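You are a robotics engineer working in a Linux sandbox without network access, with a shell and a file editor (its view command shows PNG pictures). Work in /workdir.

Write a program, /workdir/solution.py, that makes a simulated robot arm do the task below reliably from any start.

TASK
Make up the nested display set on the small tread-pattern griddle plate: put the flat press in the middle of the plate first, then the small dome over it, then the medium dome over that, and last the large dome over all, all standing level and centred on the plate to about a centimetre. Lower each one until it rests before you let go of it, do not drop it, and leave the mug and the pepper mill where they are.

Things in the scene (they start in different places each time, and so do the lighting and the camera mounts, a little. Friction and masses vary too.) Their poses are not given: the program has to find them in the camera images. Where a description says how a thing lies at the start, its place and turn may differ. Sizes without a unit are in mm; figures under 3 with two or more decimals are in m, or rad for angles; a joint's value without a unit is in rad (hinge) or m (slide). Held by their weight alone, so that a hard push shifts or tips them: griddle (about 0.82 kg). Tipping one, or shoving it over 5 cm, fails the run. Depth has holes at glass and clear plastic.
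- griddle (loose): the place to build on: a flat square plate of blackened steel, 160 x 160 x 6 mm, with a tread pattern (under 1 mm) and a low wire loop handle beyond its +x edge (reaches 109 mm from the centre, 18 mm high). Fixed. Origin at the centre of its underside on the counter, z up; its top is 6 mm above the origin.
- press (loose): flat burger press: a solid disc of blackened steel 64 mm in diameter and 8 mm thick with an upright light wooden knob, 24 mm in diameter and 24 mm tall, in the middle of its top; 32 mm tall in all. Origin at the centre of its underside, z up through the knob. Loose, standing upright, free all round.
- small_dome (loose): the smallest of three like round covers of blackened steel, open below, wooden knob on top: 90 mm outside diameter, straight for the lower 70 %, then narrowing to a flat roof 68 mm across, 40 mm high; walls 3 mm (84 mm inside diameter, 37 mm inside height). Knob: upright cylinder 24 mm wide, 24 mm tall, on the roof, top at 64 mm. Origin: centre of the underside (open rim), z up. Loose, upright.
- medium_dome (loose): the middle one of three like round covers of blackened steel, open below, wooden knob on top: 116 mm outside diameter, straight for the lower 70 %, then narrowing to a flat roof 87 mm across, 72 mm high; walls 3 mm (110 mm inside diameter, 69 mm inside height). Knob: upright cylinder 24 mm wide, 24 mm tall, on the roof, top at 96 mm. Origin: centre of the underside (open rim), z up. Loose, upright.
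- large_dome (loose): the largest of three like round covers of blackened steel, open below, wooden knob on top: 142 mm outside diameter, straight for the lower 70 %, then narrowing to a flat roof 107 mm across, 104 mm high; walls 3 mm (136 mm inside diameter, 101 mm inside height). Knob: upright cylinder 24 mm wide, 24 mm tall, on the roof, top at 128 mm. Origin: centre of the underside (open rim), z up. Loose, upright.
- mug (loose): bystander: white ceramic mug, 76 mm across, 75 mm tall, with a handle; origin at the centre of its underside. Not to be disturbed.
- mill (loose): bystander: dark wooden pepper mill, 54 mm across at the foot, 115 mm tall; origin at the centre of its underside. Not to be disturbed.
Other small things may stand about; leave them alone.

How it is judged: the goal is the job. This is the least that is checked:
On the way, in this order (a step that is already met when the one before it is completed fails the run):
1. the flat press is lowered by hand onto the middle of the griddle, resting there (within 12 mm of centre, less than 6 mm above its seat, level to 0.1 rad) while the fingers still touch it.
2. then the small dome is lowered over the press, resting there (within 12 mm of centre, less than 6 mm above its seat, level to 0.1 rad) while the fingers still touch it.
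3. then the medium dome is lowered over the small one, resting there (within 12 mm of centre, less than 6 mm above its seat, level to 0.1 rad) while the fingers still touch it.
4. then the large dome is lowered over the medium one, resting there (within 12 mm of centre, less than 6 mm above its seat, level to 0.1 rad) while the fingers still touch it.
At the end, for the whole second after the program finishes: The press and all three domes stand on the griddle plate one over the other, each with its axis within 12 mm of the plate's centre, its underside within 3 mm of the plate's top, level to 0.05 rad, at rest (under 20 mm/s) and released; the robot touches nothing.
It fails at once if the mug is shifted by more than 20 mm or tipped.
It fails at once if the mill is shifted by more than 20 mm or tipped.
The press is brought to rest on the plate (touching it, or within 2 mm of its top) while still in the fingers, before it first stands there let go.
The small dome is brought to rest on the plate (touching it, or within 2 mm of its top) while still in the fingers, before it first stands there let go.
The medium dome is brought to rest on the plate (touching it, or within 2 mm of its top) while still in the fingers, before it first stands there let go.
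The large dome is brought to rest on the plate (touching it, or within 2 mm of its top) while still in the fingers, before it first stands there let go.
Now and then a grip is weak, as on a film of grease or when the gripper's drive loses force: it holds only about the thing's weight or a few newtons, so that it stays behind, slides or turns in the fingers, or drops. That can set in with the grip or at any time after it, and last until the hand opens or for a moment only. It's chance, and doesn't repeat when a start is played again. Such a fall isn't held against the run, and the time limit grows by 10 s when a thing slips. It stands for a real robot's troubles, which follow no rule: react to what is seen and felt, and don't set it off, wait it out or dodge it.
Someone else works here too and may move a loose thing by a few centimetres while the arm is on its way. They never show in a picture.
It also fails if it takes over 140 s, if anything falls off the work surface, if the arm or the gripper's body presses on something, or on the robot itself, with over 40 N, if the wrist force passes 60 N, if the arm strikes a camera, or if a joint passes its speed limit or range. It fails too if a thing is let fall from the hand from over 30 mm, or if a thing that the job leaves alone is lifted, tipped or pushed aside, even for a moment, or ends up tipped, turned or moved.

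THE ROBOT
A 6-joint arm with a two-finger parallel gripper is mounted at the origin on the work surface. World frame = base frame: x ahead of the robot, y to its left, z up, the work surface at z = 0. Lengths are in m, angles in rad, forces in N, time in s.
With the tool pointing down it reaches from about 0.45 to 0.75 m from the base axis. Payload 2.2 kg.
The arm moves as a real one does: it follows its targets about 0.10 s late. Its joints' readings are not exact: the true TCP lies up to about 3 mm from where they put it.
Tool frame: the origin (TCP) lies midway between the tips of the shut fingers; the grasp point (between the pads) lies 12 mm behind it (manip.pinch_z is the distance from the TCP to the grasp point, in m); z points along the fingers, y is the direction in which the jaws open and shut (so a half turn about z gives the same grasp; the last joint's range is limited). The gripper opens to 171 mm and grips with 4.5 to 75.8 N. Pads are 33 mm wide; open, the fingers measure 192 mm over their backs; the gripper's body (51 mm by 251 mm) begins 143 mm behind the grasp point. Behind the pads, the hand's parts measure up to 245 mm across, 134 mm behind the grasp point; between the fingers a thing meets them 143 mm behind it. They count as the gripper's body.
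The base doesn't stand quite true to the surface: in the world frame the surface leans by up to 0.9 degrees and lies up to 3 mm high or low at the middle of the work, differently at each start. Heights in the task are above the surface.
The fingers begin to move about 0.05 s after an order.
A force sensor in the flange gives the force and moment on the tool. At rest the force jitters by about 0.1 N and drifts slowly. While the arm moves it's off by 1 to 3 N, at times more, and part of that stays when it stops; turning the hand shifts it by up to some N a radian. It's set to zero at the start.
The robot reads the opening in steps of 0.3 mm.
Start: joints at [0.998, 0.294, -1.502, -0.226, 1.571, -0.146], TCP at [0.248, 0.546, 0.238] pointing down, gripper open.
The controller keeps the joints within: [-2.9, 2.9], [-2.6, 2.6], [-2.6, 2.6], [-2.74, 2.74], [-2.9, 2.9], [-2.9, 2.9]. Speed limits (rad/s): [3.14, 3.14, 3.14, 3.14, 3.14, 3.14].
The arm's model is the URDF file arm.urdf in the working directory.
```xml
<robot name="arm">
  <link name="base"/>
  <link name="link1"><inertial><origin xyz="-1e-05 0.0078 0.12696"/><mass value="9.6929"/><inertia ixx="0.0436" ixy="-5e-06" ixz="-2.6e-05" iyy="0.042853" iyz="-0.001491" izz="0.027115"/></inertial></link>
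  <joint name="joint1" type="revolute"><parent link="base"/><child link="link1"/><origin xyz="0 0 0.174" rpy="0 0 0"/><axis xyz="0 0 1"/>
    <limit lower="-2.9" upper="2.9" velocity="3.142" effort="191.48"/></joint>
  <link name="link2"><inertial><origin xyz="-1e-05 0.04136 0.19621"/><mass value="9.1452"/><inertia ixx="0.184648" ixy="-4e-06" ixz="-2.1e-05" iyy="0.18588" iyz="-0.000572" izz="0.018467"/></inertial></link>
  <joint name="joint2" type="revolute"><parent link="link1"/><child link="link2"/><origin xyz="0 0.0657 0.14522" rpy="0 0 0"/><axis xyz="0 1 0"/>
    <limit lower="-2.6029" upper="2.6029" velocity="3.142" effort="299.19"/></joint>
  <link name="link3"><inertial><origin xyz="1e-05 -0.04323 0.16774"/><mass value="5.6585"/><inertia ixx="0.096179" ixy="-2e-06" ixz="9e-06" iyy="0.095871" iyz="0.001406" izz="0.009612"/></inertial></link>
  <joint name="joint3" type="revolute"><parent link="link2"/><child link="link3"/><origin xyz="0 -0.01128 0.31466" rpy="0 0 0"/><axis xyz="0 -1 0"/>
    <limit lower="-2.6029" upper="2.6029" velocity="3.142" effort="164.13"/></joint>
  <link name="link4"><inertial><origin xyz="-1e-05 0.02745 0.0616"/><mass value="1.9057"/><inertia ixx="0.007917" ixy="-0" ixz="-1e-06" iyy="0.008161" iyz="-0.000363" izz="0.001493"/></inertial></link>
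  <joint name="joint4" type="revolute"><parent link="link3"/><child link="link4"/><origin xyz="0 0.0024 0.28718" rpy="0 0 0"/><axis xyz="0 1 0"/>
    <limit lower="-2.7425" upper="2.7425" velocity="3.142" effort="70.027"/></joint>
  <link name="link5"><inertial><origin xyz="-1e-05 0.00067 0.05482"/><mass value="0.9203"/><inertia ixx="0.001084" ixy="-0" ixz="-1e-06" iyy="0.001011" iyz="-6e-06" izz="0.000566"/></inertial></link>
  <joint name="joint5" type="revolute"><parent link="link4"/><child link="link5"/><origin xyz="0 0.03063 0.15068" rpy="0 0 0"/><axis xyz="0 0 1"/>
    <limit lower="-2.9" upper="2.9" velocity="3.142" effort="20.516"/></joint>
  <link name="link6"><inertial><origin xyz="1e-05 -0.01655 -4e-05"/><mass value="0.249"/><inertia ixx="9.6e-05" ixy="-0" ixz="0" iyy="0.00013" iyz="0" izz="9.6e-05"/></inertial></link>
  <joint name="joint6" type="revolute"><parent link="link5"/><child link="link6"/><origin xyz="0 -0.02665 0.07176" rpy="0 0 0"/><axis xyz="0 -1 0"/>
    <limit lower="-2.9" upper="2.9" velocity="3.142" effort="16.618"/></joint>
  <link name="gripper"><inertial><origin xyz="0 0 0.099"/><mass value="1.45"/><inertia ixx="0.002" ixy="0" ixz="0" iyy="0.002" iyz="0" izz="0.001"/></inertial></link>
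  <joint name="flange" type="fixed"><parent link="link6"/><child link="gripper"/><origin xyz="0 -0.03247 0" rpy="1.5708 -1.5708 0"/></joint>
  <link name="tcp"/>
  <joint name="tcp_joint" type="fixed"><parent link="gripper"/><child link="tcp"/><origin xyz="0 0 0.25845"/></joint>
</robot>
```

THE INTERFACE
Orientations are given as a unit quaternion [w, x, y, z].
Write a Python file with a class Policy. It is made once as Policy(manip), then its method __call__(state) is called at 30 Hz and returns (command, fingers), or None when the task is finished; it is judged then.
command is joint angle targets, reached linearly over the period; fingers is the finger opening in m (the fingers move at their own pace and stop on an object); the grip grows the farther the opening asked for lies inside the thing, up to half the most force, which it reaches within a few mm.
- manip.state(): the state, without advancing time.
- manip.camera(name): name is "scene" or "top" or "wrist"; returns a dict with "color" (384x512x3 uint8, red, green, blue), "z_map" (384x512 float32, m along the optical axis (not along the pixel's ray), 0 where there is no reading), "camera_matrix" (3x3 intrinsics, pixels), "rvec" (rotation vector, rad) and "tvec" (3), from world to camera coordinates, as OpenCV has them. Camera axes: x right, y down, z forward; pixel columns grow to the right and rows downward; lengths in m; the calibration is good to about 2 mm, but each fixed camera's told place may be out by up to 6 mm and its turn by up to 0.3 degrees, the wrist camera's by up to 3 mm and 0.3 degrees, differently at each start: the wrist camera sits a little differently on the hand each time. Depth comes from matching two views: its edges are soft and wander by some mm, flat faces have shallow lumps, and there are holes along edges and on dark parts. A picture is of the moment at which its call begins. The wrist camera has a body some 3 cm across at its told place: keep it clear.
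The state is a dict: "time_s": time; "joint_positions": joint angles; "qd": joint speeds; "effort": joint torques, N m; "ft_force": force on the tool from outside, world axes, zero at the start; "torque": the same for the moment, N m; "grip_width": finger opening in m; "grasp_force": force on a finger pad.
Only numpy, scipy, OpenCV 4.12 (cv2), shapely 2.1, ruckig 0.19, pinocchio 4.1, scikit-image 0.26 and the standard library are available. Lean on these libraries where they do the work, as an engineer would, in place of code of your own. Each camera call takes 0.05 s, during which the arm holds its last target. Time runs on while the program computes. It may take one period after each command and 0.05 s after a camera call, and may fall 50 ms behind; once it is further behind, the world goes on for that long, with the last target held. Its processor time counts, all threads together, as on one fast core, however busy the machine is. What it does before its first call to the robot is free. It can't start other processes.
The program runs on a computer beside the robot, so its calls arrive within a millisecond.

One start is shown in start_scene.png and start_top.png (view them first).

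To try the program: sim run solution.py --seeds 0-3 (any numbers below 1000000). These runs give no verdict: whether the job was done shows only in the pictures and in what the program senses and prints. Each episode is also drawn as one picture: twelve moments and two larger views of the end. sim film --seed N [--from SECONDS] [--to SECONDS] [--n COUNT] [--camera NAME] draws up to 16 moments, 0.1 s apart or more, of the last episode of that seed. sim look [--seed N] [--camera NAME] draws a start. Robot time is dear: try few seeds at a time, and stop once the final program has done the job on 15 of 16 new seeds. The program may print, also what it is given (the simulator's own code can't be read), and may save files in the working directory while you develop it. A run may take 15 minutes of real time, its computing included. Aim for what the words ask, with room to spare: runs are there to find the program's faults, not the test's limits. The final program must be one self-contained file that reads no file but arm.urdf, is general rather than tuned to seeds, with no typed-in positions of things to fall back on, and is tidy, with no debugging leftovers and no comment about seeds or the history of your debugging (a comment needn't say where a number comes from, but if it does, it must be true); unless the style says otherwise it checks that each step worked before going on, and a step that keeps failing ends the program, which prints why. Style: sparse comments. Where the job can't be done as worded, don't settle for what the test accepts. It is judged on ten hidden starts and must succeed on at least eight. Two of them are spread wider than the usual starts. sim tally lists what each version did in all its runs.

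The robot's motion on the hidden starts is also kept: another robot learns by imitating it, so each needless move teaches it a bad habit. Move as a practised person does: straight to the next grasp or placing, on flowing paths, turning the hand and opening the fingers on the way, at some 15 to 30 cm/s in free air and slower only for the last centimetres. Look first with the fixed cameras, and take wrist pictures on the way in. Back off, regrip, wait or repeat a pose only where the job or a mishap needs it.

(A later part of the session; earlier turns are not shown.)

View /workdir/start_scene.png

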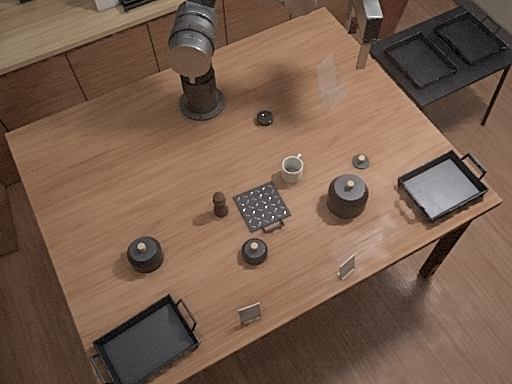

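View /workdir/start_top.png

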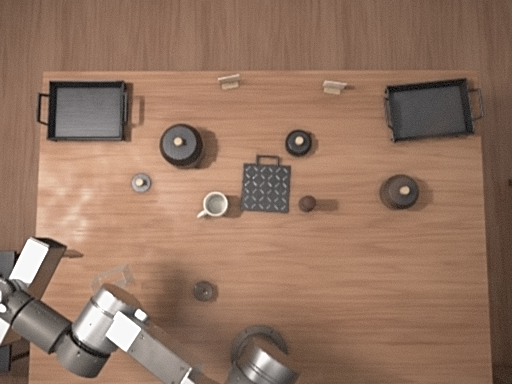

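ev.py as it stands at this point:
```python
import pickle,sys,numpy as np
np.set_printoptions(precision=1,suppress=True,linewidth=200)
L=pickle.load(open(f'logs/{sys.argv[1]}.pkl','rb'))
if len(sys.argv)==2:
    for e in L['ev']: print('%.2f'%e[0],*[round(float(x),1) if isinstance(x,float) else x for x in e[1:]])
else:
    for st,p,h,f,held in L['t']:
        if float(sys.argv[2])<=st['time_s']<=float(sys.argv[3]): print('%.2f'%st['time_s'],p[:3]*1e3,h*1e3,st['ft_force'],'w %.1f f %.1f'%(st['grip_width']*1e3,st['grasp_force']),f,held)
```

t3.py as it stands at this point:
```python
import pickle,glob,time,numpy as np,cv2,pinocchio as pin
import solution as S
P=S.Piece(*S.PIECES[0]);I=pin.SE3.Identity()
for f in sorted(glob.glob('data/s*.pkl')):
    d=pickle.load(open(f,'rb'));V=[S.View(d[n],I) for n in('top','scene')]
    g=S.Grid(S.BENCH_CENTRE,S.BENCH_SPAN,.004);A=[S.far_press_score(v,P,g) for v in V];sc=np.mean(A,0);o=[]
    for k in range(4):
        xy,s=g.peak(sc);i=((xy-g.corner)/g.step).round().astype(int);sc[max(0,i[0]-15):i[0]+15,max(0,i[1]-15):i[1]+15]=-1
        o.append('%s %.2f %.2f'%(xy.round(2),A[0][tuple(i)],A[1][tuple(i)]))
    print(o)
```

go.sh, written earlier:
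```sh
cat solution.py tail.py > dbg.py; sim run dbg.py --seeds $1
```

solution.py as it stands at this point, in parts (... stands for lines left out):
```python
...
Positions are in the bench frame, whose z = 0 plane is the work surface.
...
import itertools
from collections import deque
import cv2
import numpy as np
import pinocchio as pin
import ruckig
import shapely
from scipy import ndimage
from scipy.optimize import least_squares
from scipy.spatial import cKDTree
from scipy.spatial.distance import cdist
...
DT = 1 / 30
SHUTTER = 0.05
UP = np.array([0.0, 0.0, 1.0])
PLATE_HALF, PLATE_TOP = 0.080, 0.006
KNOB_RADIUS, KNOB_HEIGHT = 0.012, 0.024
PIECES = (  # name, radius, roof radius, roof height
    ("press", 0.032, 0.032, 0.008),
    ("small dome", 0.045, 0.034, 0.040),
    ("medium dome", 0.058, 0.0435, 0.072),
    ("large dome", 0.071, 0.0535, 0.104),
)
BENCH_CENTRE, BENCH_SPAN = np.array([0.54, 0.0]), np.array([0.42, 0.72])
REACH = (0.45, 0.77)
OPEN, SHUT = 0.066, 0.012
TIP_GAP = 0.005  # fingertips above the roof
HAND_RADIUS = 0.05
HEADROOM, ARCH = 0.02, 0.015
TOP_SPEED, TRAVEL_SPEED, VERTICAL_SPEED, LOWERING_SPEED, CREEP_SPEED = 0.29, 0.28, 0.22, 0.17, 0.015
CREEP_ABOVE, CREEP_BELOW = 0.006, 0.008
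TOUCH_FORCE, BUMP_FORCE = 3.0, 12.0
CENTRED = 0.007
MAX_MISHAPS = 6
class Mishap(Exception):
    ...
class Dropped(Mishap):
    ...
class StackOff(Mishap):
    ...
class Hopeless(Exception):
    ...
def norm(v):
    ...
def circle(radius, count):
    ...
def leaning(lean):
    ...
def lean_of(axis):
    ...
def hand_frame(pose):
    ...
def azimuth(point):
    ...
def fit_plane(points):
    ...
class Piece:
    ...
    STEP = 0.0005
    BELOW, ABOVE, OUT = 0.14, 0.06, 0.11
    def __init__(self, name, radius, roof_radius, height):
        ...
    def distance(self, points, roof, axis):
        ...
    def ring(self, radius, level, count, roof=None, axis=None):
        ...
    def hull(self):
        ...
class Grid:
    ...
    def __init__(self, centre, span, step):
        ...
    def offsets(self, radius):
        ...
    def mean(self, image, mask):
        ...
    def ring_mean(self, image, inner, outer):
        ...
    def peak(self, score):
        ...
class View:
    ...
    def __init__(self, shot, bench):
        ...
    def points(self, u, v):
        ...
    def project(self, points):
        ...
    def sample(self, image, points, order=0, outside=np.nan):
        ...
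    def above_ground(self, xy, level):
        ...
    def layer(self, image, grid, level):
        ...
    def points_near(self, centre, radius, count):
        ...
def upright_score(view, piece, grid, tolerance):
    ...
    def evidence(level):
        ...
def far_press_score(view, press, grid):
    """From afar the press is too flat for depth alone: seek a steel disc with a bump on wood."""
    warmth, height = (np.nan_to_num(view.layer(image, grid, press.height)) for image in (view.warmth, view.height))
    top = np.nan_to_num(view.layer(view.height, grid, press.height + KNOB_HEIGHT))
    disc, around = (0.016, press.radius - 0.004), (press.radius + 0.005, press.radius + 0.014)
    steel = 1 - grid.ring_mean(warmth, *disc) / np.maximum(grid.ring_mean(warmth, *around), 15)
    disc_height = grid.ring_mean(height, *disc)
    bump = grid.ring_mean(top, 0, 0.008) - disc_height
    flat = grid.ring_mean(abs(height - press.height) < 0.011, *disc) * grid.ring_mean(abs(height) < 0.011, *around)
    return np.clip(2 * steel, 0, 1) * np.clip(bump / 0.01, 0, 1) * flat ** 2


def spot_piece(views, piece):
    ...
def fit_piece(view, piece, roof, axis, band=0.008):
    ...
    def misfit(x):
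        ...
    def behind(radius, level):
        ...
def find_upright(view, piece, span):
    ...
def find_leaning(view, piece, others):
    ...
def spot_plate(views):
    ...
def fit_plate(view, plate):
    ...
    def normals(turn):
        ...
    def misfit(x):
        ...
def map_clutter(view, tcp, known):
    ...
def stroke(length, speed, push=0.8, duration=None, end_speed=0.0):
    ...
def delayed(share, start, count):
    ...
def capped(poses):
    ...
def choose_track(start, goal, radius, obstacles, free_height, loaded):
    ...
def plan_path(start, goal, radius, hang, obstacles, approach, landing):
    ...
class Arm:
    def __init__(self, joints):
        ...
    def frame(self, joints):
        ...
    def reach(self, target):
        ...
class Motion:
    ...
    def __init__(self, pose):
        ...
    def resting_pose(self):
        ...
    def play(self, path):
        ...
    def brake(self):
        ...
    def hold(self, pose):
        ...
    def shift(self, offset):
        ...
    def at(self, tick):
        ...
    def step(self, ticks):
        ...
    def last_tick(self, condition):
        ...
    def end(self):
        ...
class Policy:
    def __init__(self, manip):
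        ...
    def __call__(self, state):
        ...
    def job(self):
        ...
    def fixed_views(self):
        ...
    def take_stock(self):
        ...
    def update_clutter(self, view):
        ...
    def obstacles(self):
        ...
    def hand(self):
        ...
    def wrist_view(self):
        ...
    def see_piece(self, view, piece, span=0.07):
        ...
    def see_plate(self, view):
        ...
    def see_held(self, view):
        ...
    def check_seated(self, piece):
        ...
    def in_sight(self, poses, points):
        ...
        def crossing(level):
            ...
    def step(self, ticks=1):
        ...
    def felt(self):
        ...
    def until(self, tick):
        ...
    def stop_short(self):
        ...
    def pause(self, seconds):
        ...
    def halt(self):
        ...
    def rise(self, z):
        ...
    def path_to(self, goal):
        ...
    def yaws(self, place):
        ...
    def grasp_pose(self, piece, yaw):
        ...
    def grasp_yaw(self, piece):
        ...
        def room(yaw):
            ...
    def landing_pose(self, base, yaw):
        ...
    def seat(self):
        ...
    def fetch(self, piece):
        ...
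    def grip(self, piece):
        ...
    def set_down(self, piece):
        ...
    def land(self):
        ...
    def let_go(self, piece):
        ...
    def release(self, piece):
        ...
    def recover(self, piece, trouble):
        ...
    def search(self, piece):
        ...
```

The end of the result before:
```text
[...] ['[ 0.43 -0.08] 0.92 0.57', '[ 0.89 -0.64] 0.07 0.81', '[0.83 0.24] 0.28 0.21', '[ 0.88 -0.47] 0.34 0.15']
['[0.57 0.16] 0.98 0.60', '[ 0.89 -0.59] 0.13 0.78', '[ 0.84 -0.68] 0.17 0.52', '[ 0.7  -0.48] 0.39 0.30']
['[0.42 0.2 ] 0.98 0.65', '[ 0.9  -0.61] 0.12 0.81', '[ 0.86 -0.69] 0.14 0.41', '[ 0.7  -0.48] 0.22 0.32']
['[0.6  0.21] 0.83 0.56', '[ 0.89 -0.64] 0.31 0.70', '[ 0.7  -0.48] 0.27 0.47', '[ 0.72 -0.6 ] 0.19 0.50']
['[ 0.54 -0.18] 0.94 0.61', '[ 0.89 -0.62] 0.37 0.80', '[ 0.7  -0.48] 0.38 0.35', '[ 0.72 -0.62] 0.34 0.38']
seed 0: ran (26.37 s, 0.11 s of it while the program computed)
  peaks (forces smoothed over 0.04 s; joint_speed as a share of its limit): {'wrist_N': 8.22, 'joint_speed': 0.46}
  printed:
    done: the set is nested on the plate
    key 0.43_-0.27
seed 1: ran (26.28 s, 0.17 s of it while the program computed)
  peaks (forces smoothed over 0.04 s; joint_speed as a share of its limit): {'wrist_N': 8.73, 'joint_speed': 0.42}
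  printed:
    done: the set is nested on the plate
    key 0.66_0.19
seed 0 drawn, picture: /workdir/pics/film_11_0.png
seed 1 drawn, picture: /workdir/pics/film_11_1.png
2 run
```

```bash
cd /workdir; python ev.py 0.43_-0.27; python ev.py 0.66_0.19
cat > plot.py <<'E'
import pickle,sys,numpy as np,cv2
ims=[]
for k in sys.argv[1:]:
    L=pickle.load(open(f'logs/{k}.pkl','rb'))['t'];t=np.array([l[0]['time_s'] for l in L]);h=np.array([l[2] for l in L])
    im=np.full((480,1900,3),255,'u1');X=t/t[-1]*1890
    def pl(y,o,s,c):cv2.polylines(im,[np.c_[X[-len(y):],o-y*s].astype('i4')],0,c);cv2.line(im,(0,o),(1900,o),(200,200,200))
    for s in range(int(t[-1])+1):x=int(s/t[-1]*1890);cv2.line(im,(x,0),(x,480),(235,235,235));cv2.putText(im,str(s),(x,12),0,.4,(0,0,0))
    cv2.line(im,(0,50),(1900,50),(200,255,200))
    pl(np.linalg.norm(np.diff(h,axis=0),axis=1)/np.diff(t),200,500,(255,0,0));pl(h[:,2],200,500,(0,0,0))
    pl(np.array([l[0]['ft_force'][2] for l in L]),290,6,(0,0,255));pl(np.array([l[0]['grasp_force'] for l in L]),470,2,(0,150,0));pl(np.array([l[0]['grip_width'] for l in L]),470,1000,(150,0,150))
    ims.append(im)
cv2.imwrite('m.png',np.vstack(ims))
E
python plot.py 0.43_-0.27 0.66_0.19
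```

View /workdir/pics/film_11_0.png

View /workdir/m.png

```text
2.96 piece press True [421.  -86.8   2.7] [-7.  -6.8 -5.3] [0. 0.] offplate [-284.   -16.8] -11.3
3.41 piece press True [420.9 -86.8   2.8] [-0.1 -0.   0.1] [0. 0.] offplate [-284.1  -16.8] -11.2
5.61 held True [-0.4  1.   5.5] [-10.2  -1.2]
5.61 plate True [701.7 -73.4 -62. ] [ -3.3  -3.4 -62. ]
5.86 held True [-0.3  0.3  5.5] [-7.2 -1.9]
5.86 plate True [702.4 -73.5 -62.8] [ 0.7 -0.1 -0.8]
6.88 stop [-1.1  0.7  4.5] -0.3
7.17 piece press True [703.  -74.2  10.2] [-1.  -0.5 -0. ] [0. 0.] offplate [ 0.6 -0.7] 0.1
8.72 piece small dome True [424.4  34.9  34.6] [-7.6 -5.1 -5.4] [0. 0.] offplate [-278.   108.4] -7.5
11.09 held True [-0.6  0.6  5.8] [-9.1 -2.3]
11.09 plate True [701.4 -73.8 -54.4] [-1.  -0.3  8.4]
11.09 piece press True [703.4 -73.7   9.6] [ 0.4  0.5 -0.6] [0. 0.] offplate [2.  0.1] -0.2
11.31 held True [-0.5  0.3  5.8] [-9.5 -1.8]
11.31 plate True [702.1 -73.8 -60.6] [ 0.8 -0.  -6.2]
12.49 stop [-0.3  0.5  4.5] -0.6
12.79 piece small dome True [703.4 -74.   42.1] [-0.7 -0.   0.1] [0. 0.] offplate [ 1.2 -0.1] 0.1
13.64 piece medium dome True [683.2 134.3  67.6] [-8.8 -5.7 -4.4] [0. 0.] offplate [-18.9 208.1] -6.5
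14.09 piece medium dome True [683.7 133.3  67.5] [ 0.4 -1.  -0.1] [0. 0.] offplate [-18.5 207.2] -6.6
16.02 held True [0.2 0.3 5.5] [ 0.7 -0.3]
16.02 plate True [702.1 -74.7 -59.7] [-0.  -0.9  1. ]
16.02 piece small dome True [703.3 -74.4  42. ] [-0.1 -0.4 -0.1] [0. 0.] offplate [1.2 0.3] 0.0
16.31 held True [0.3 0.6 5.5] [0.3 1.4]
16.31 plate True [701.9 -74.1 -61.2] [-0.2  0.6 -1.6]
17.59 stop [-5.3  1.   8.1] -0.5
17.89 piece medium dome True [703.1 -74.1  74.2] [-0.2  0.2  0.1] [0. 0.] offplate [1.3 0. ] 0.1
19.01 piece large dome True [ 432.5 -274.2   99.9] [-7.5 -6.2 -4.1] [0. 0.] offplate [-269.4 -200. ] -6.2
19.59 piece large dome True [ 432.3 -272.4   99.5] [-0.2  1.7 -0.4] [0. 0.] offplate [-269.6 -198.3] -6.6
22.02 held True [-0.2  0.2  5.7] [-8.1 -0.8]
22.02 plate True [701.6 -72.3 -65.1] [-0.3  1.9 -3.9]
22.02 piece medium dome True [702.4 -72.9  73.7] [-0.7  1.2 -0.5] [0. 0.] offplate [ 0.9 -0.7] -0.1
22.34 held True [-0.2  0.3  5.7] [-6.6 -2.3]
22.34 plate True [701.6 -73.3 -66.7] [ 0.1 -1.  -1.6]
23.86 stop [-0.8  0.1  3.1] -0.5
24.16 piece large dome True [702.7 -73.4 106. ] [-0.5 -0.   0. ] [0. 0.] offplate [ 1.  -0.1] 0.0
3.90 piece press True [ 540.6 -323.3   11.8] [-3.4 -3.3  3.8] [0. 0.] offplate [  55.6 -323.3] -2.2
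4.35 piece press True [ 541.4 -323.2   11.7] [ 0.7  0.  -0.1] [0. 0.] offplate [  56.4 -323.2] -2.3
6.52 held True [-0.2 -2.4  5.5] [ 0.  -0.3]
6.52 plate True [ 478.6   -6.8 -181.3] [ -6.4  -6.8 -24.3]
6.97 held True [-0.4 -1.5  5.4] [6.3 3. ]
6.97 plate True [ 478.2   -8.3 -190. ] [-0.4 -1.5 -8.7]
7.88 stop [-0.9  0.4  5. ] -0.4
8.18 piece press True [478.5  -7.6  16.5] [-1.   0.9 -0.1] [0. 0.] offplate [0.3 0.7] 0.0
8.93 piece small dome True [ 588.4 -167.5   42.7] [-7.6 -7.5  2.7] [0. 0.] offplate [ 110.1 -159.1] -5.8
9.38 piece small dome True [ 587.9 -166.9   42.9] [-0.5  0.6  0.2] [0. 0.] offplate [ 109.6 -158.5] -5.5
11.25 held True [ 0.3 -2.3  5.3] [0.9 0.7]
11.25 plate True [ 477.6   -8.  -191.1] [-0.7  0.3 -1.1]
11.25 piece press True [477.8  -7.8  16.5] [-0.7 -0.2  0.1] [0. 0.] offplate [0.2 0.2] -0.1
11.50 held True [ 0.3 -2.2  5.2] [5.1 0.9]
11.50 plate True [ 478.1   -8.3 -190. ] [ 0.5 -0.3  1.1]
12.65 stop [-0.2  0.8  3.3] -0.7
12.95 piece small dome True [478.6  -8.4  48.3] [-0.5 -0.1 -0. ] [0. 0.] offplate [ 0.5 -0. ] -0.2
13.83 piece medium dome True [694.5 -35.8  73.9] [-5.5 -7.8  1.9] [0. 0.] offplate [216.4 -27.5] -6.5
14.28 piece medium dome True [694.5 -36.2  74.6] [ 0.  -0.4  0.6] [0. 0.] offplate [216.5 -27.8] -5.9
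15.95 held True [ 0.  -2.1  5.1] [3.7 3.2]
15.95 plate True [ 476.7   -9.9 -188.6] [-1.3 -1.6  1.4]
15.95 piece small dome True [478.4  -9.8  49.1] [-0.2 -1.5  0.8] [0. 0.] offplate [1.7 0.1] -0.2
16.50 held True [ 0.  -2.2  5.1] [1.8 5.5]
16.50 plate True [ 478.1  -11.2 -191.2] [ 1.4 -1.3 -2.6]
17.85 stop [0.1 0.6 4.7] -0.8
18.15 piece medium dome True [478.5 -10.7  80.2] [-1.2 -0.  -0.1] [0. 0.] offplate [0.4 0.5] -0.3
19.23 piece large dome True [657.7 188.  104.9] [ -2.3 -12.    0.9] [0. 0.] offplate [179.6 199.2] -7.6
19.68 piece large dome True [658.2 187.2 105.5] [ 0.5 -0.8  0.6] [0. 0.] offplate [180.1 198.4] -7.0
21.52 held True [ 0.2 -2.5  5.3] [1.4 2. ]
21.52 plate True [ 479.7  -13.6 -189.7] [ 1.5 -2.4  1.4]
21.52 piece medium dome True [480.4 -12.6  81.3] [ 1.9 -1.9  1.1] [0. 0.] offplate [0.8 1. ] -0.3
22.17 held True [ 0.1 -2.4  5.3] [-1.4  4.4]
22.17 plate True [ 478.8  -12.8 -187.7] [-0.9  0.9  2. ]
23.72 stop [-1.6 -0.2  6.5] -0.8
24.02 piece large dome True [480.3 -12.7 112.2] [-0.9  0.2 -0.1] [0. 0.] offplate [1.5 0. ] -0.4
```

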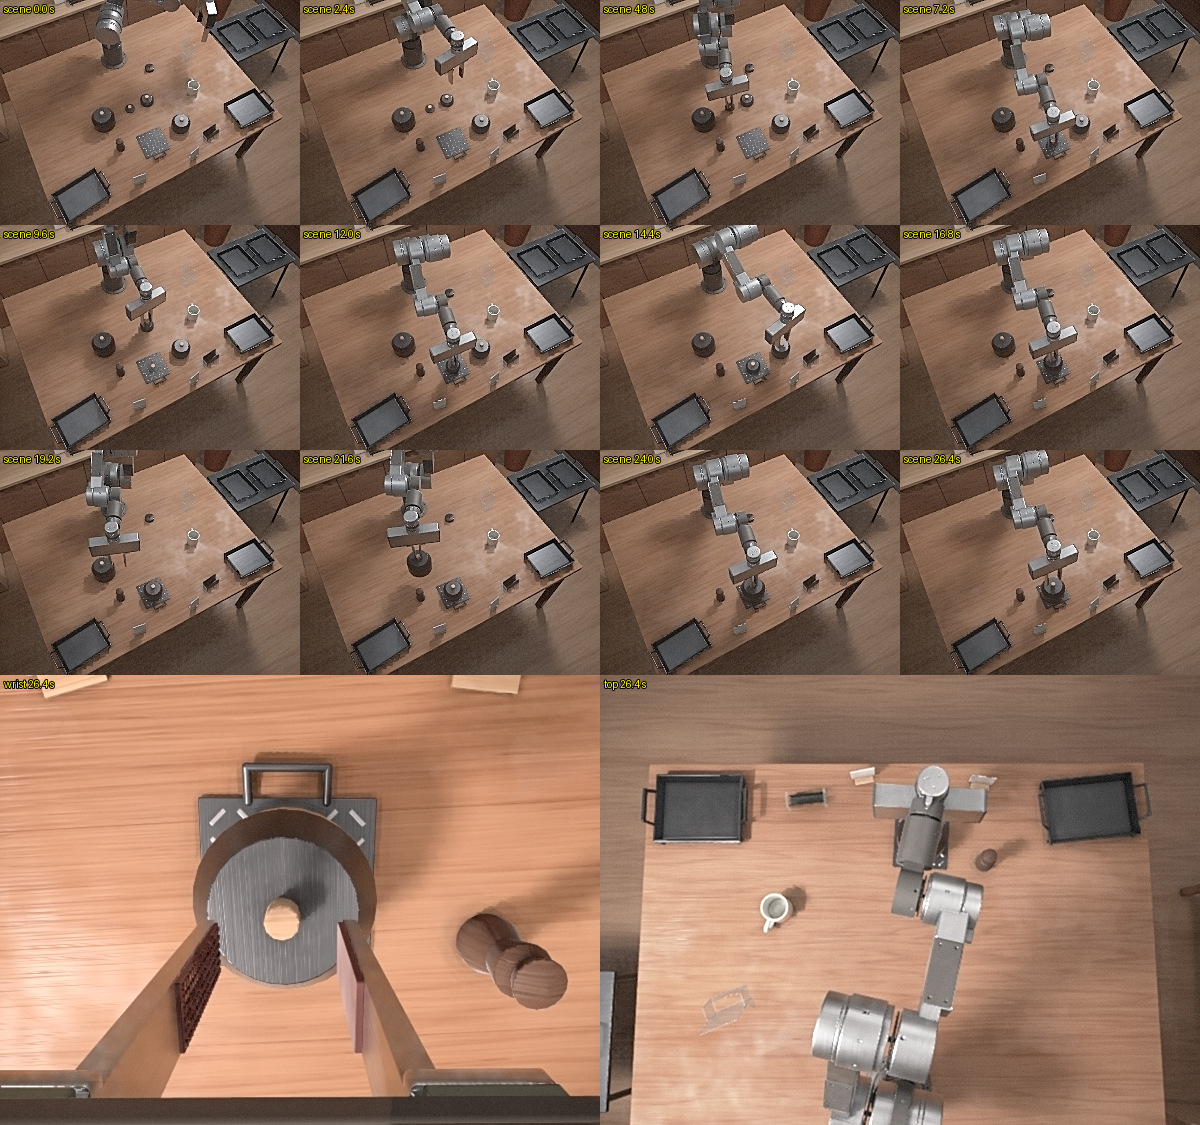

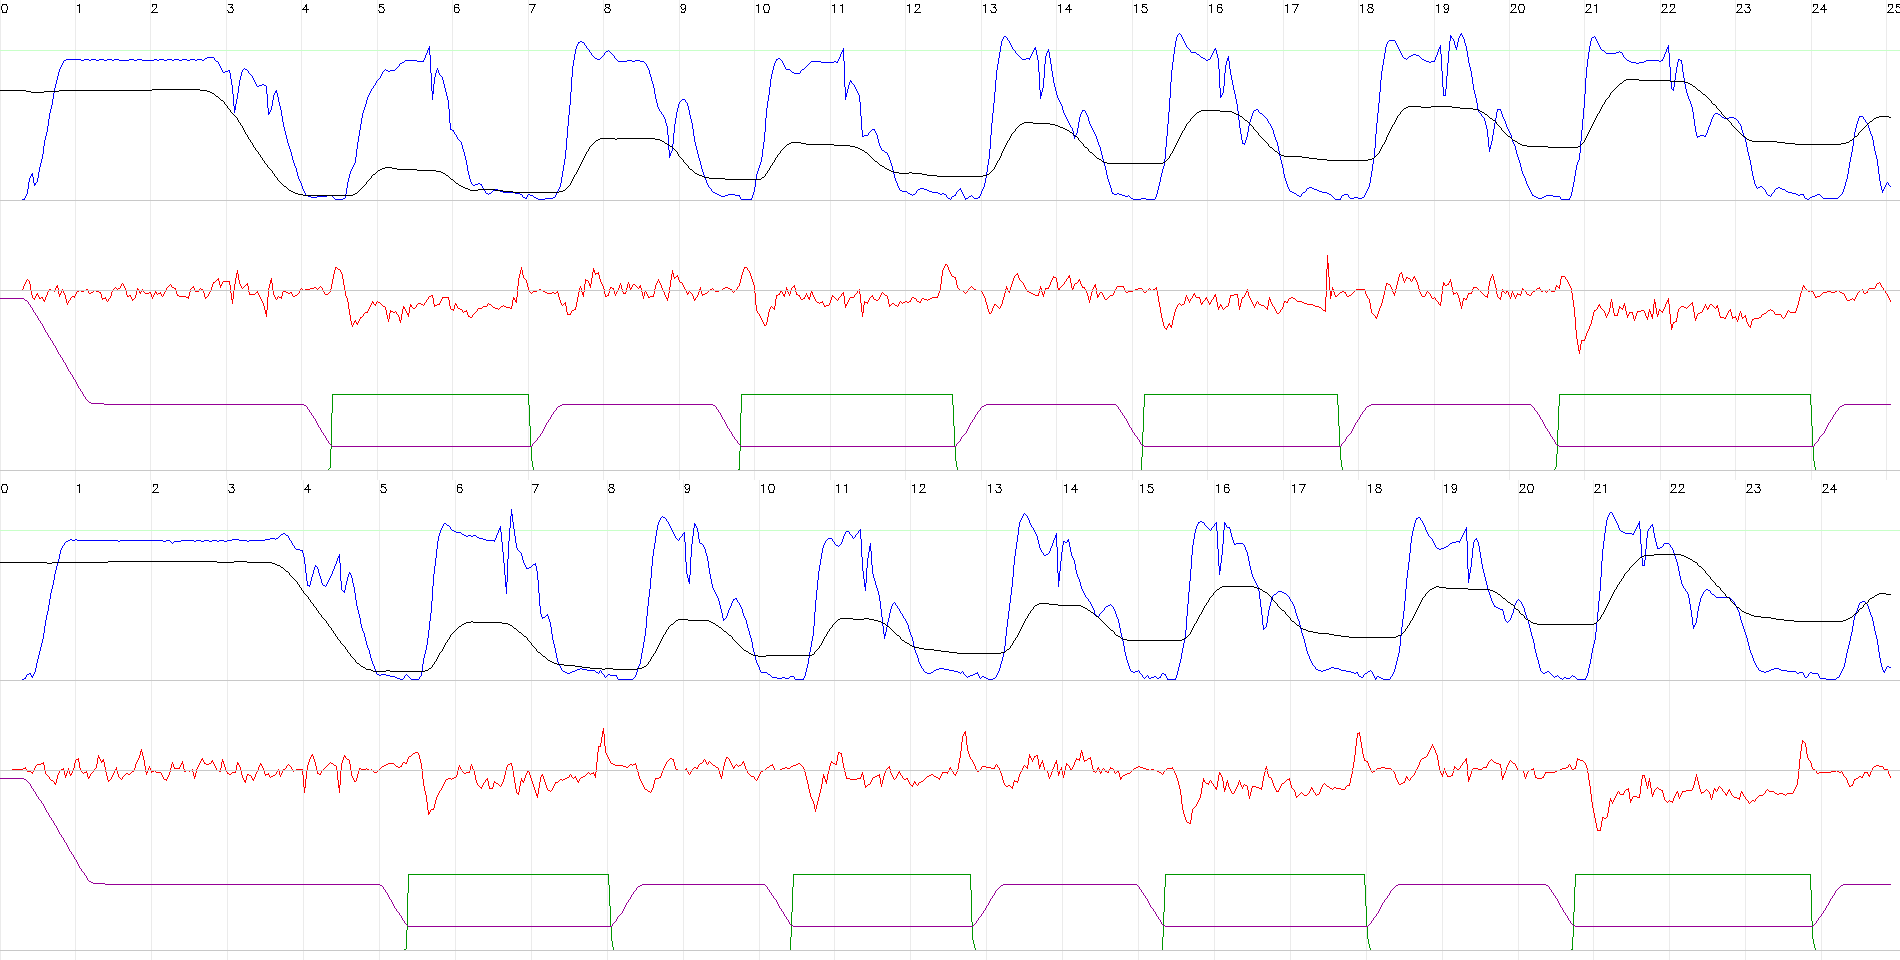

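```bash
cd /workdir; python - <<'E'
exec(open('ed.py').read())
R('''    steel = 1 - grid.ring_mean(warmth, *disc) / np.maximum(grid.ring_mean(warmth, *around), 15)
''','''    wood = np.maximum(grid.ring_mean(warmth, *around), 15)
    steel = 1 - grid.ring_mean(warmth, *disc) / wood
    all_round = 2 - grid.ring_mean(warmth ** 2, *around) / wood ** 2
''')
R("np.clip(bump / 0.01, 0, 1) * flat ** 2","np.clip(all_round, 0, 1) * np.clip(bump / 0.01, 0, 1) * flat ** 2 * (wood > 15)")
E
python t3.py; sh go.sh 2-9 | grep -v drawn
```

```text
['[0.49 0.2 ] 0.96 0.53', '[0.21 0.16] 0.15 0.08', '[ 0.64 -0.04] 0.14 0.10', '[0.47 0.36] 0.12 0.08']
['[ 0.49 -0.33] 0.89 0.82', '[0.82 0.22] 0.34 0.26', '[0.84 0.3 ] 0.24 0.05', '[0.9  0.08] 0.08 0.19']
['[ 0.55 -0.32] 0.81 0.78', '[ 0.89 -0.24] 0.27 0.05', '[0.9 0.1] 0.12 0.19', '[0.47 0.38] 0.18 0.00']
['[ 0.43 -0.08] 0.92 0.56', '[0.83 0.24] 0.24 0.19', '[0.85 0.31] 0.40 0.00', '[ 0.9  -0.25] 0.28 0.00']
['[0.57 0.16] 0.96 0.59', '[ 0.87 -0.44] 0.11 0.13', '[ 0.89 -0.26] 0.24 0.00', '[0.56 0.39] 0.08 0.14']
['[0.42 0.2 ] 0.97 0.64', '[0.22 0.17] 0.16 0.10', '[ 0.7  -0.47] 0.15 0.10', '[0.9 0.1] 0.06 0.19']
['[0.6  0.21] 0.82 0.54', '[0.85 0.23] 0.25 0.16', '[0.5  0.14] 0.16 0.08', '[0.84 0.31] 0.20 0.02']
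['[ 0.54 -0.18] 0.93 0.60', '[0.82 0.23] 0.29 0.15', '[0.82 0.3 ] 0.29 0.00', '[ 0.7  -0.47] 0.16 0.11']
seed 2: ran (28.65 s, 0.2 s of it while the program computed)
  peaks (forces smoothed over 0.04 s; joint_speed as a share of its limit): {'wrist_N': 8.07, 'joint_speed': 0.39}; upsets: ['press was moved 19 mm at 2.1 s']
  printed:
    done: the set is nested on the plate
    key 0.64_0.28
seed 3: ran (29.82 s, 0.13 s of it while the program computed)
  peaks (forces smoothed over 0.04 s; joint_speed as a share of its limit): {'wrist_N': 7.25, 'joint_speed': 0.41}; upsets: ['press was moved 25 mm at 3.3 s']
  printed:
    done: the set is nested on the plate
    key 0.52_0.12
seed 4: ran (27.9 s, 0.22 s of it while the program computed)
  peaks (forces smoothed over 0.04 s; joint_speed as a share of its limit): {'wrist_N': 8.37, 'joint_speed': 0.33}
  printed:
    done: the set is nested on the plate
    key 0.57_-0.22
seed 5: ran (27.41 s, 0.11 s of it while the program computed)
  peaks (forces smoothed over 0.04 s; joint_speed as a share of its limit): {'wrist_N': 6.9, 'joint_speed': 0.42}
  printed:
    done: the set is nested on the plate
    key 0.47_-0.35
seed 6: ran (33.93 s, 0.12 s of it while the program computed)
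  peaks (forces smoothed over 0.04 s; joint_speed as a share of its limit): {'wrist_N': 8.36, 'joint_speed': 0.38}
  printed:
    done: the set is nested on the plate
    key 0.67_-0.16
seed 7: ran (28.53 s, 0.15 s of it while the program computed)
  peaks (forces smoothed over 0.04 s; joint_speed as a share of its limit): {'wrist_N': 8.93, 'joint_speed': 0.43}
  printed:
    done: the set is nested on the plate
    key 0.41_0.11
seed 8: ran (35.56 s, 0.12 s of it while the program computed)
  peaks (forces smoothed over 0.04 s; joint_speed as a share of its limit): {'wrist_N': 7.6, 'joint_speed': 0.35}; upsets: ['press was moved 16 mm at 3.8 s']
  printed:
    done: the set is nested on the plate
    key 0.42_-0.14
seed 9: ran (30.42 s, 0.12 s of it while the program computed)
  peaks (forces smoothed over 0.04 s; joint_speed as a share of its limit): {'wrist_N': 6.95, 'joint_speed': 0.33}; upsets: ['press was moved 22 mm at 2.8 s']
  printed:
    done: the set is nested on the plate
    key 0.53_-0.15
8 run
```

```bash
cd /workdir; for f in logs/*; do k=$(basename $f .pkl); echo $k; python ev.py $k | grep -e False; python ev.py $k | grep stop | awk '{printf "%s ", $NF}'; echo; done; python - <<'E'
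import pickle,numpy as np
np.set_printoptions(precision=0,suppress=True)
for k,t in (('0.64_0.28',2.1),('0.52_0.12',3.3),('0.42_-0.14',3.8),('0.53_-0.15',2.8)):
    L=pickle.load(open(f'logs/{k}.pkl','rb'));e=L['ev'][:2];print([(round(x[0],2),x[5]) for x in e])
    for dt in (-.3,0):
        l=min(L['t'],key=lambda l:abs(l[0]['time_s']-t-dt));print(t+dt,l[2]*1e3-e[1][4])
E
```

```text
0.41_0.11
-0.3 -0.5 -0.3 -0.2 
0.42_-0.14
-0.4 -0.3 -0.1 1.9 
0.43_-0.27
-0.3 -0.6 -0.5 -0.5 
0.47_-0.35
-0.6 -0.9 -1.0 -0.8 
0.52_0.12
-0.6 -0.7 -0.8 -0.9 
0.53_-0.15
-0.6 -0.6 -0.9 -1.0 
0.57_-0.22
-0.3 -0.8 -0.9 -1.1 
0.64_0.28
-0.6 -0.5 -0.5 -0.8 
0.66_0.19
-0.4 -0.7 -0.8 -0.8 
0.67_-0.16
-0.3 -0.2 -0.1 0.2 
[(2.09, array([-14.,  -6.,  -3.])), (2.54, array([17., -8., -0.]))]
1.8 [-62.  95. 216.]
2.1 [-16.  33. 192.]
[(3.95, array([-18.,  26.,  -2.])), (4.4, array([ 0., -1., -0.]))]
3.0 [ 34. 253. 231.]
3.3 [ 37. 169. 231.]
[(3.77, array([-8.,  2.,  4.])), (4.22, array([10., 14.,  0.]))]
3.5 [-40.  59. 216.]
3.8 [-12.   1. 181.]
[(2.74, array([-12.,  -7.,   0.])), (3.19, array([-19., -10.,  -0.]))]
2.5 [ -4.  81. 220.]
2.8 [ 28.  22. 172.]
```

```bash
cd /workdir; python ev.py 0.42_-0.14 | tail -9; t=$(python ev.py 0.42_-0.14 | grep stop | tail -1 | cut -d' ' -f1); python ev.py 0.42_-0.14 $(python -c "print($t-.7,$t+.4)"); python plot.py 0.42_-0.14 0.64_0.28 0.67_-0.16
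```

View /workdir/m.png

```text
27.82 piece large dome True [ 421.1 -136.6  109. ] [-10.9  -0.6   5. ] [0. 0.] offplate [  69.8 -511.8] -5.9
28.27 piece large dome True [ 421.1 -135.5  108.2] [ 0.   1.1 -0.8] [0. 0.] offplate [  69.8 -510.7] -6.7
31.27 held True [-0.2 -1.   9.7] [-7.9 -1.6]
31.27 plate True [350.  375.8 114.9] [-1.3  0.7 -1.7]
31.27 piece medium dome True [351.3 375.3  82.1] [-0.6 -0.1 -1.3] [0. 0.] offplate [ 1.4 -0.5] -0.0
31.69 held True [ 0.2 -1.6 11.4] [-4.4 -2.5]
31.69 plate True [351.8 374.2 122.9] [ 1.8 -1.6  8. ]
33.04 stop [-0.2  1.6  3.7] 1.9
33.34 piece large dome True [351.4 375.2 115.2] [-0.9 -0.2 -1.7] [0. 0.] offplate [-0.4  1. ] 0.4
32.34 [352.7 373.5 145.5] [351.  372.4 160.3] [ 0.8  2.2 -3.9] w 23.1 f 37.8 0.012 large dome
32.38 [352.7 373.5 142.2] [350.9 372.3 155.1] [-0.9  1.3 -3.4] w 23.1 f 37.8 0.012 large dome
32.41 [352.7 373.5 139.5] [350.7 372.1 150.3] [-0.7  0.5 -4.8] w 23.1 f 37.8 0.012 large dome
32.44 [352.7 373.5 137.3] [350.5 372.  145.8] [-1.   0.9 -5. ] w 23.1 f 37.8 0.012 large dome
32.48 [352.7 373.5 135.7] [350.4 371.9 141.9] [-1.5  1.9 -5. ] w 23.1 f 37.8 0.012 large dome
32.51 [352.7 373.5 134.4] [350.2 371.8 138.6] [-2.3  2.2 -5.4] w 23.1 f 37.8 0.012 large dome
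32.54 [352.7 373.5 133.5] [350.2 371.7 135.9] [-0.9  2.  -5.8] w 23.1 f 37.8 0.012 large dome
32.58 [352.7 373.5 132.9] [350.2 371.7 133.9] [-1.   2.  -5.6] w 23.1 f 37.8 0.012 large dome
32.61 [352.7 373.5 132.3] [350.4 371.9 132.5] [-1.4  1.8 -5.8] w 23.1 f 37.8 0.012 large dome
32.64 [352.7 373.5 131.8] [350.8 372.2 131.8] [-2.   1.9 -5.1] w 23.1 f 37.8 0.012 large dome
32.67 [352.7 373.5 131.3] [351.3 372.6 131.7] [-1.8  1.8 -3.8] w 23.1 f 37.8 0.012 large dome
32.71 [352.7 373.5 130.8] [351.9 373.  131.8] [-0.9  0.9 -2.7] w 23.1 f 37.8 0.012 large dome
32.74 [352.7 373.5 130.3] [352.4 373.4 132. ] [-0.7  1.  -2.9] w 23.1 f 37.8 0.012 large dome
32.77 [352.7 373.5 129.8] [352.8 373.7 132. ] [-0.4  0.9 -3.3] w 23.1 f 37.8 0.012 large dome
32.81 [352.7 373.5 129.3] [353.  373.8 131.8] [-0.8  0.7 -3.4] w 23.1 f 37.8 0.012 large dome
32.84 [352.7 373.5 128.8] [353.  373.9 131.4] [-0.5  0.5 -4. ] w 23.1 f 37.8 0.012 large dome
32.88 [352.7 373.5 128.3] [352.9 373.8 130.8] [-1.2  0.4 -4.2] w 23.1 f 37.8 0.012 large dome
32.91 [352.7 373.5 127.8] [352.8 373.7 130.2] [-1.5  0.8 -3.9] w 23.1 f 37.8 0.012 large dome
32.94 [352.7 373.5 127.3] [352.7 373.6 129.5] [-1.2  0.9 -4.2] w 23.1 f 37.8 0.012 large dome
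32.98 [352.7 373.5 126.8] [352.7 373.6 129. ] [-2.   2.  -2.7] w 23.1 f 37.8 0.012 large dome
33.01 [352.7 373.5 126.3] [353.  373.8 128.8] [-1.9  2.2 -2. ] w 23.1 f 37.8 0.012 large dome
33.04 [352.7 373.5 128.7] [353.3 374.1 128.7] [-1.3  2.5 -0.2] w 23.1 f 37.8 0.012 large dome
33.08 [352.7 373.5 128.7] [353.5 374.3 128.5] [-1.8  3.4  0.4] w 23.1 f 37.8 0.012 large dome
33.11 [352.7 373.5 128.7] [353.5 374.4 128.3] [-1.5  3.2  1.3] w 23.1 f 37.7 0.012 large dome
33.14 [352.7 373.5 128.7] [353.4 374.2 128.4] [-1.1  2.7  1.2] w 23.1 f 37.8 0.066 None
33.17 [352.7 373.5 128.7] [353.2 373.9 128.4] [-1.1  2.5  0.8] w 23.1 f 37.8 0.066 None
33.21 [352.7 373.5 128.7] [353.  373.8 128.4] [-0.8  2.6  0.2] w 23.7 f 7.9 0.066 None
33.24 [352.7 373.5 128.7] [352.6 373.8 128.4] [-1.5  2.6 -0.6] w 25.8 f 0.3 0.066 None
33.27 [352.7 373.5 128.7] [352.6 373.4 128.3] [-1.3  0.8 -0.5] w 29.1 f 0.0 0.066 None
33.31 [352.7 373.5 128.7] [352.7 373.3 128.3] [-0.8  1.1  0.1] w 32.8 f 0.0 0.066 None
33.34 [352.7 373.5 128.7] [352.7 373.4 128.4] [-1.5  1.8 -0. ] w 36.9 f 0.0 0.066 None
33.42 [352.7 373.5 128.9] [352.7 373.4 128.4] [-1.3  1.6  0.1] w 47.1 f 0.0 0.066 None
```

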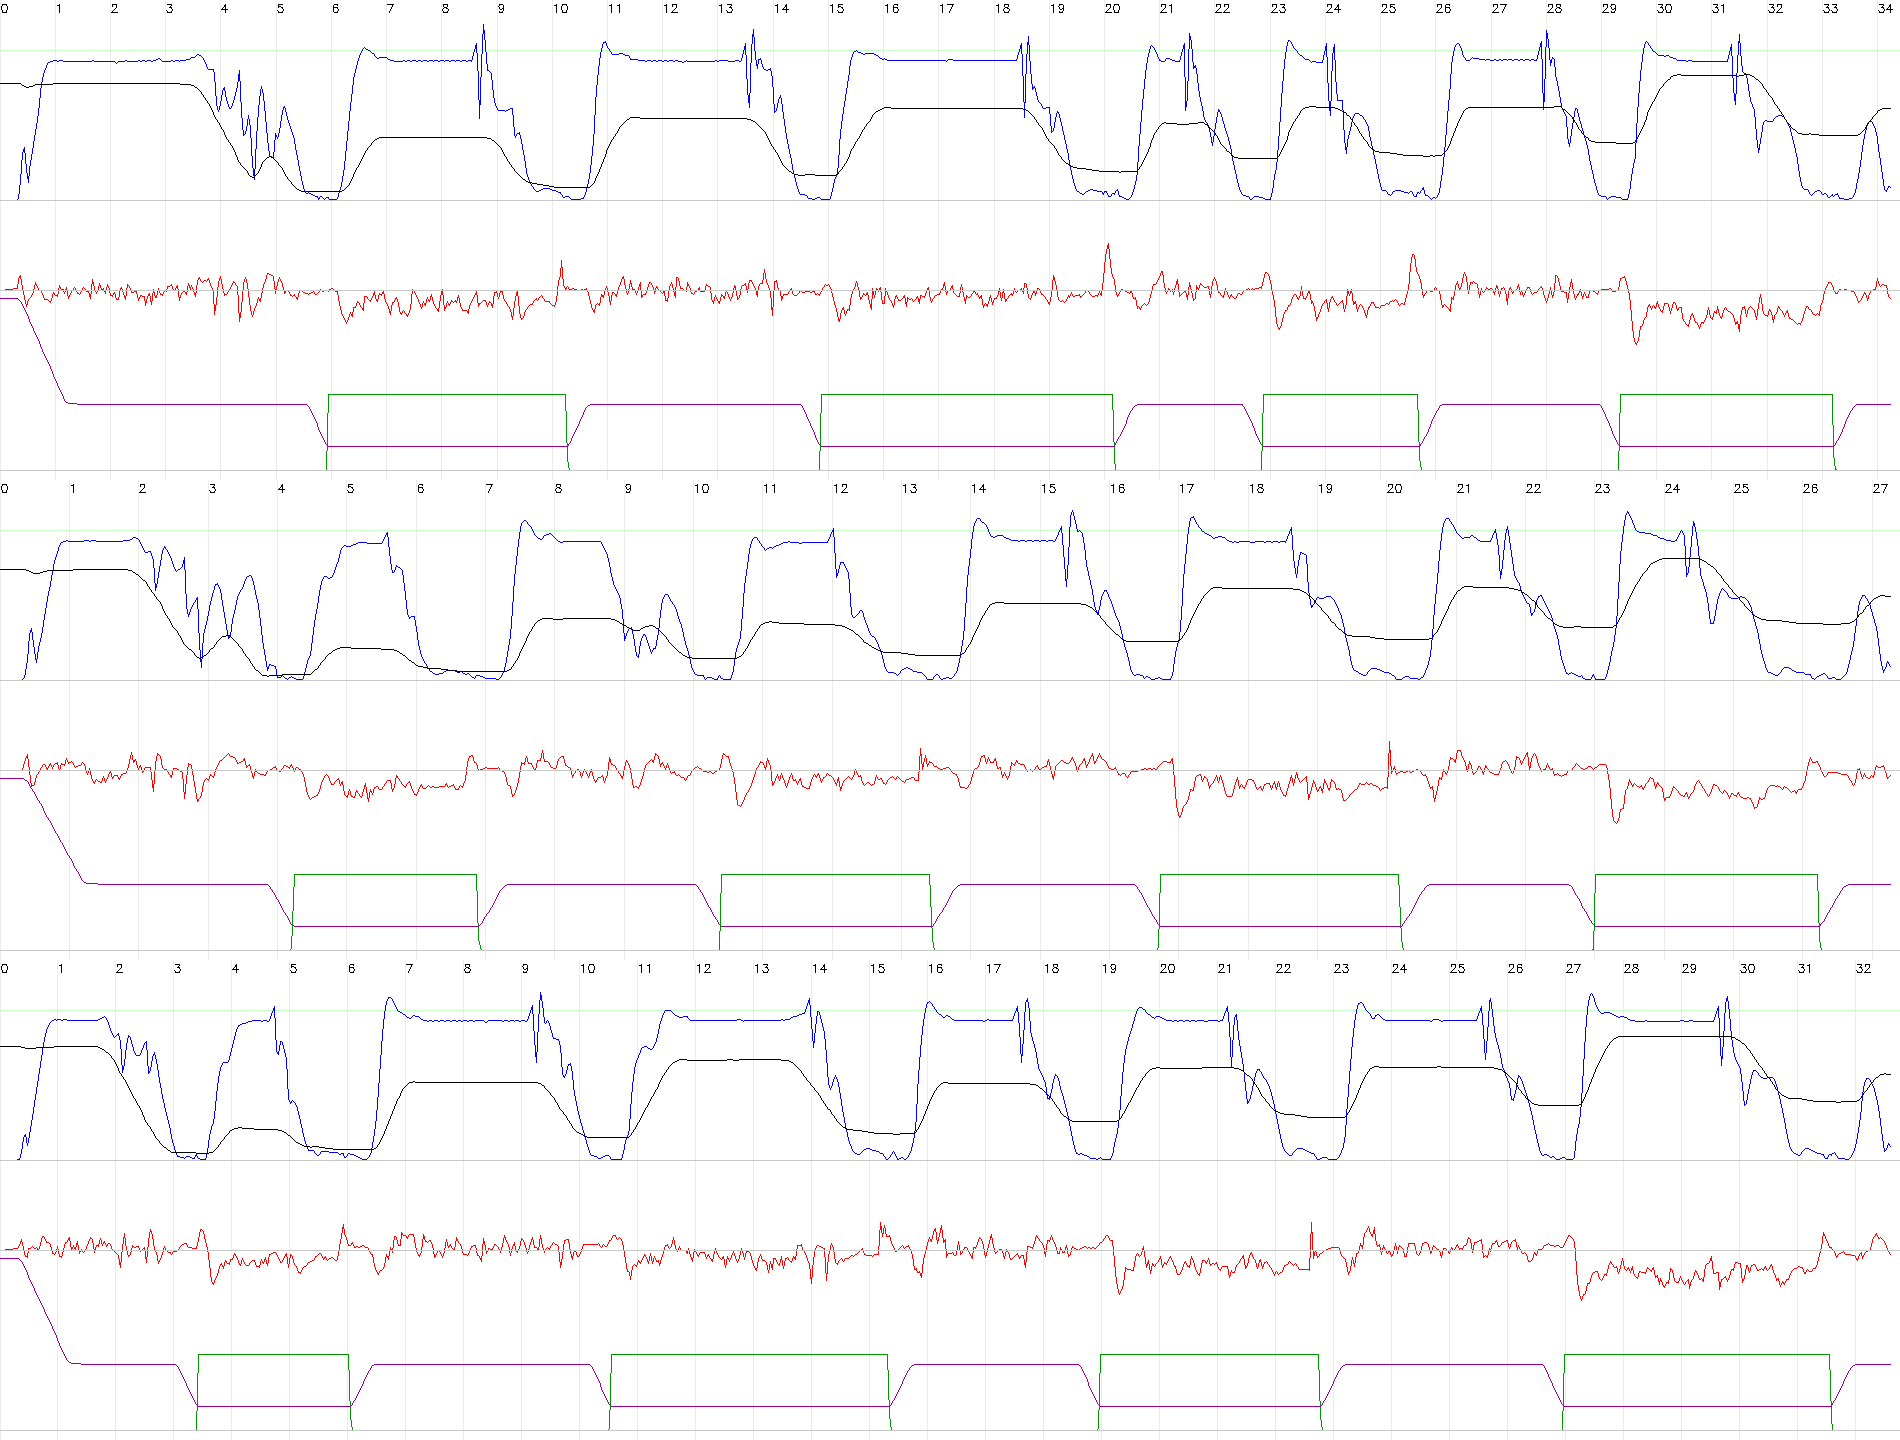

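```bash
cd /workdir; python - <<'E'
import pickle,glob,numpy as np
np.set_printoptions(precision=1,suppress=True)
for f in sorted(glob.glob('logs/*')):
    L=pickle.load(open(f,'rb'));print(f,np.array([e[3][2] for e in L['ev'] if e[1]=='held']),np.array([e[3][0] for e in L['ev'] if e[1]=='held'])[1::2],sum(p[0]=='wrist' for p in L['pics']), 'w',np.array([min(l[0]['grip_width'] for l in L['t']),max(l[0]['grip_width'] for l in L['t'] if l[4])])*1e3)
E
```

```text
logs/0.41_0.11.pkl [5.6 5.6 5.3 5.3 5.3 5.4 5.8 5.8] [ 0.5  0.3  0.1 -0.3] 19 w [23.1 23.1]
logs/0.42_-0.14.pkl [ 5.1  5.   5.4  5.3  5.3  5.3  9.7 11.4] [0.1 0.  0.  0.2] 22 w [23.1 23.1]
logs/0.43_-0.27.pkl [5.5 5.5 5.8 5.8 5.5 5.5 5.7 5.7] [-0.3 -0.5  0.3 -0.2] 20 w [23.1 23.1]
logs/0.47_-0.35.pkl [5.7 5.7 5.8 5.9 5.7 5.7 5.9 6.3] [-0.1 -0.6 -0.5  0.1] 20 w [23.1 23.1]
logs/0.52_0.12.pkl [5.5 5.7 5.2 5.3 4.7 4.7 5.3 5.3] [-0.4  0.3  0.4  0.3] 21 w [23.1 23.1]
logs/0.53_-0.15.pkl [5.7 5.7 5.8 5.6 5.5 5.5 5.4 5.6] [-0.2 -0.4 -0.2 -0.2] 22 w [23.1 23.1]
logs/0.57_-0.22.pkl [5.8 5.7 5.9 5.8 5.7 5.7 5.8 5.9] [ 0.4 -0.4 -0.1 -0.4] 21 w [23.1 23.1]
logs/0.64_0.28.pkl [5.3 5.3 5.7 5.7 5.6 5.8 5.3 5.4] [-0.  -0.5 -0.4  0.2] 23 w [23.1 23.1]
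logs/0.66_0.19.pkl [5.5 5.4 5.3 5.2 5.1 5.1 5.3 5.3] [-0.4  0.3  0.   0.1] 21 w [23.1 23.1]
logs/0.67_-0.16.pkl [5.3 5.6 5.3 5.2 5.4 5.5 5.4 5.3] [-0.5  0.1 -0.1 -0.1] 21 w [23.1 23.1]
```

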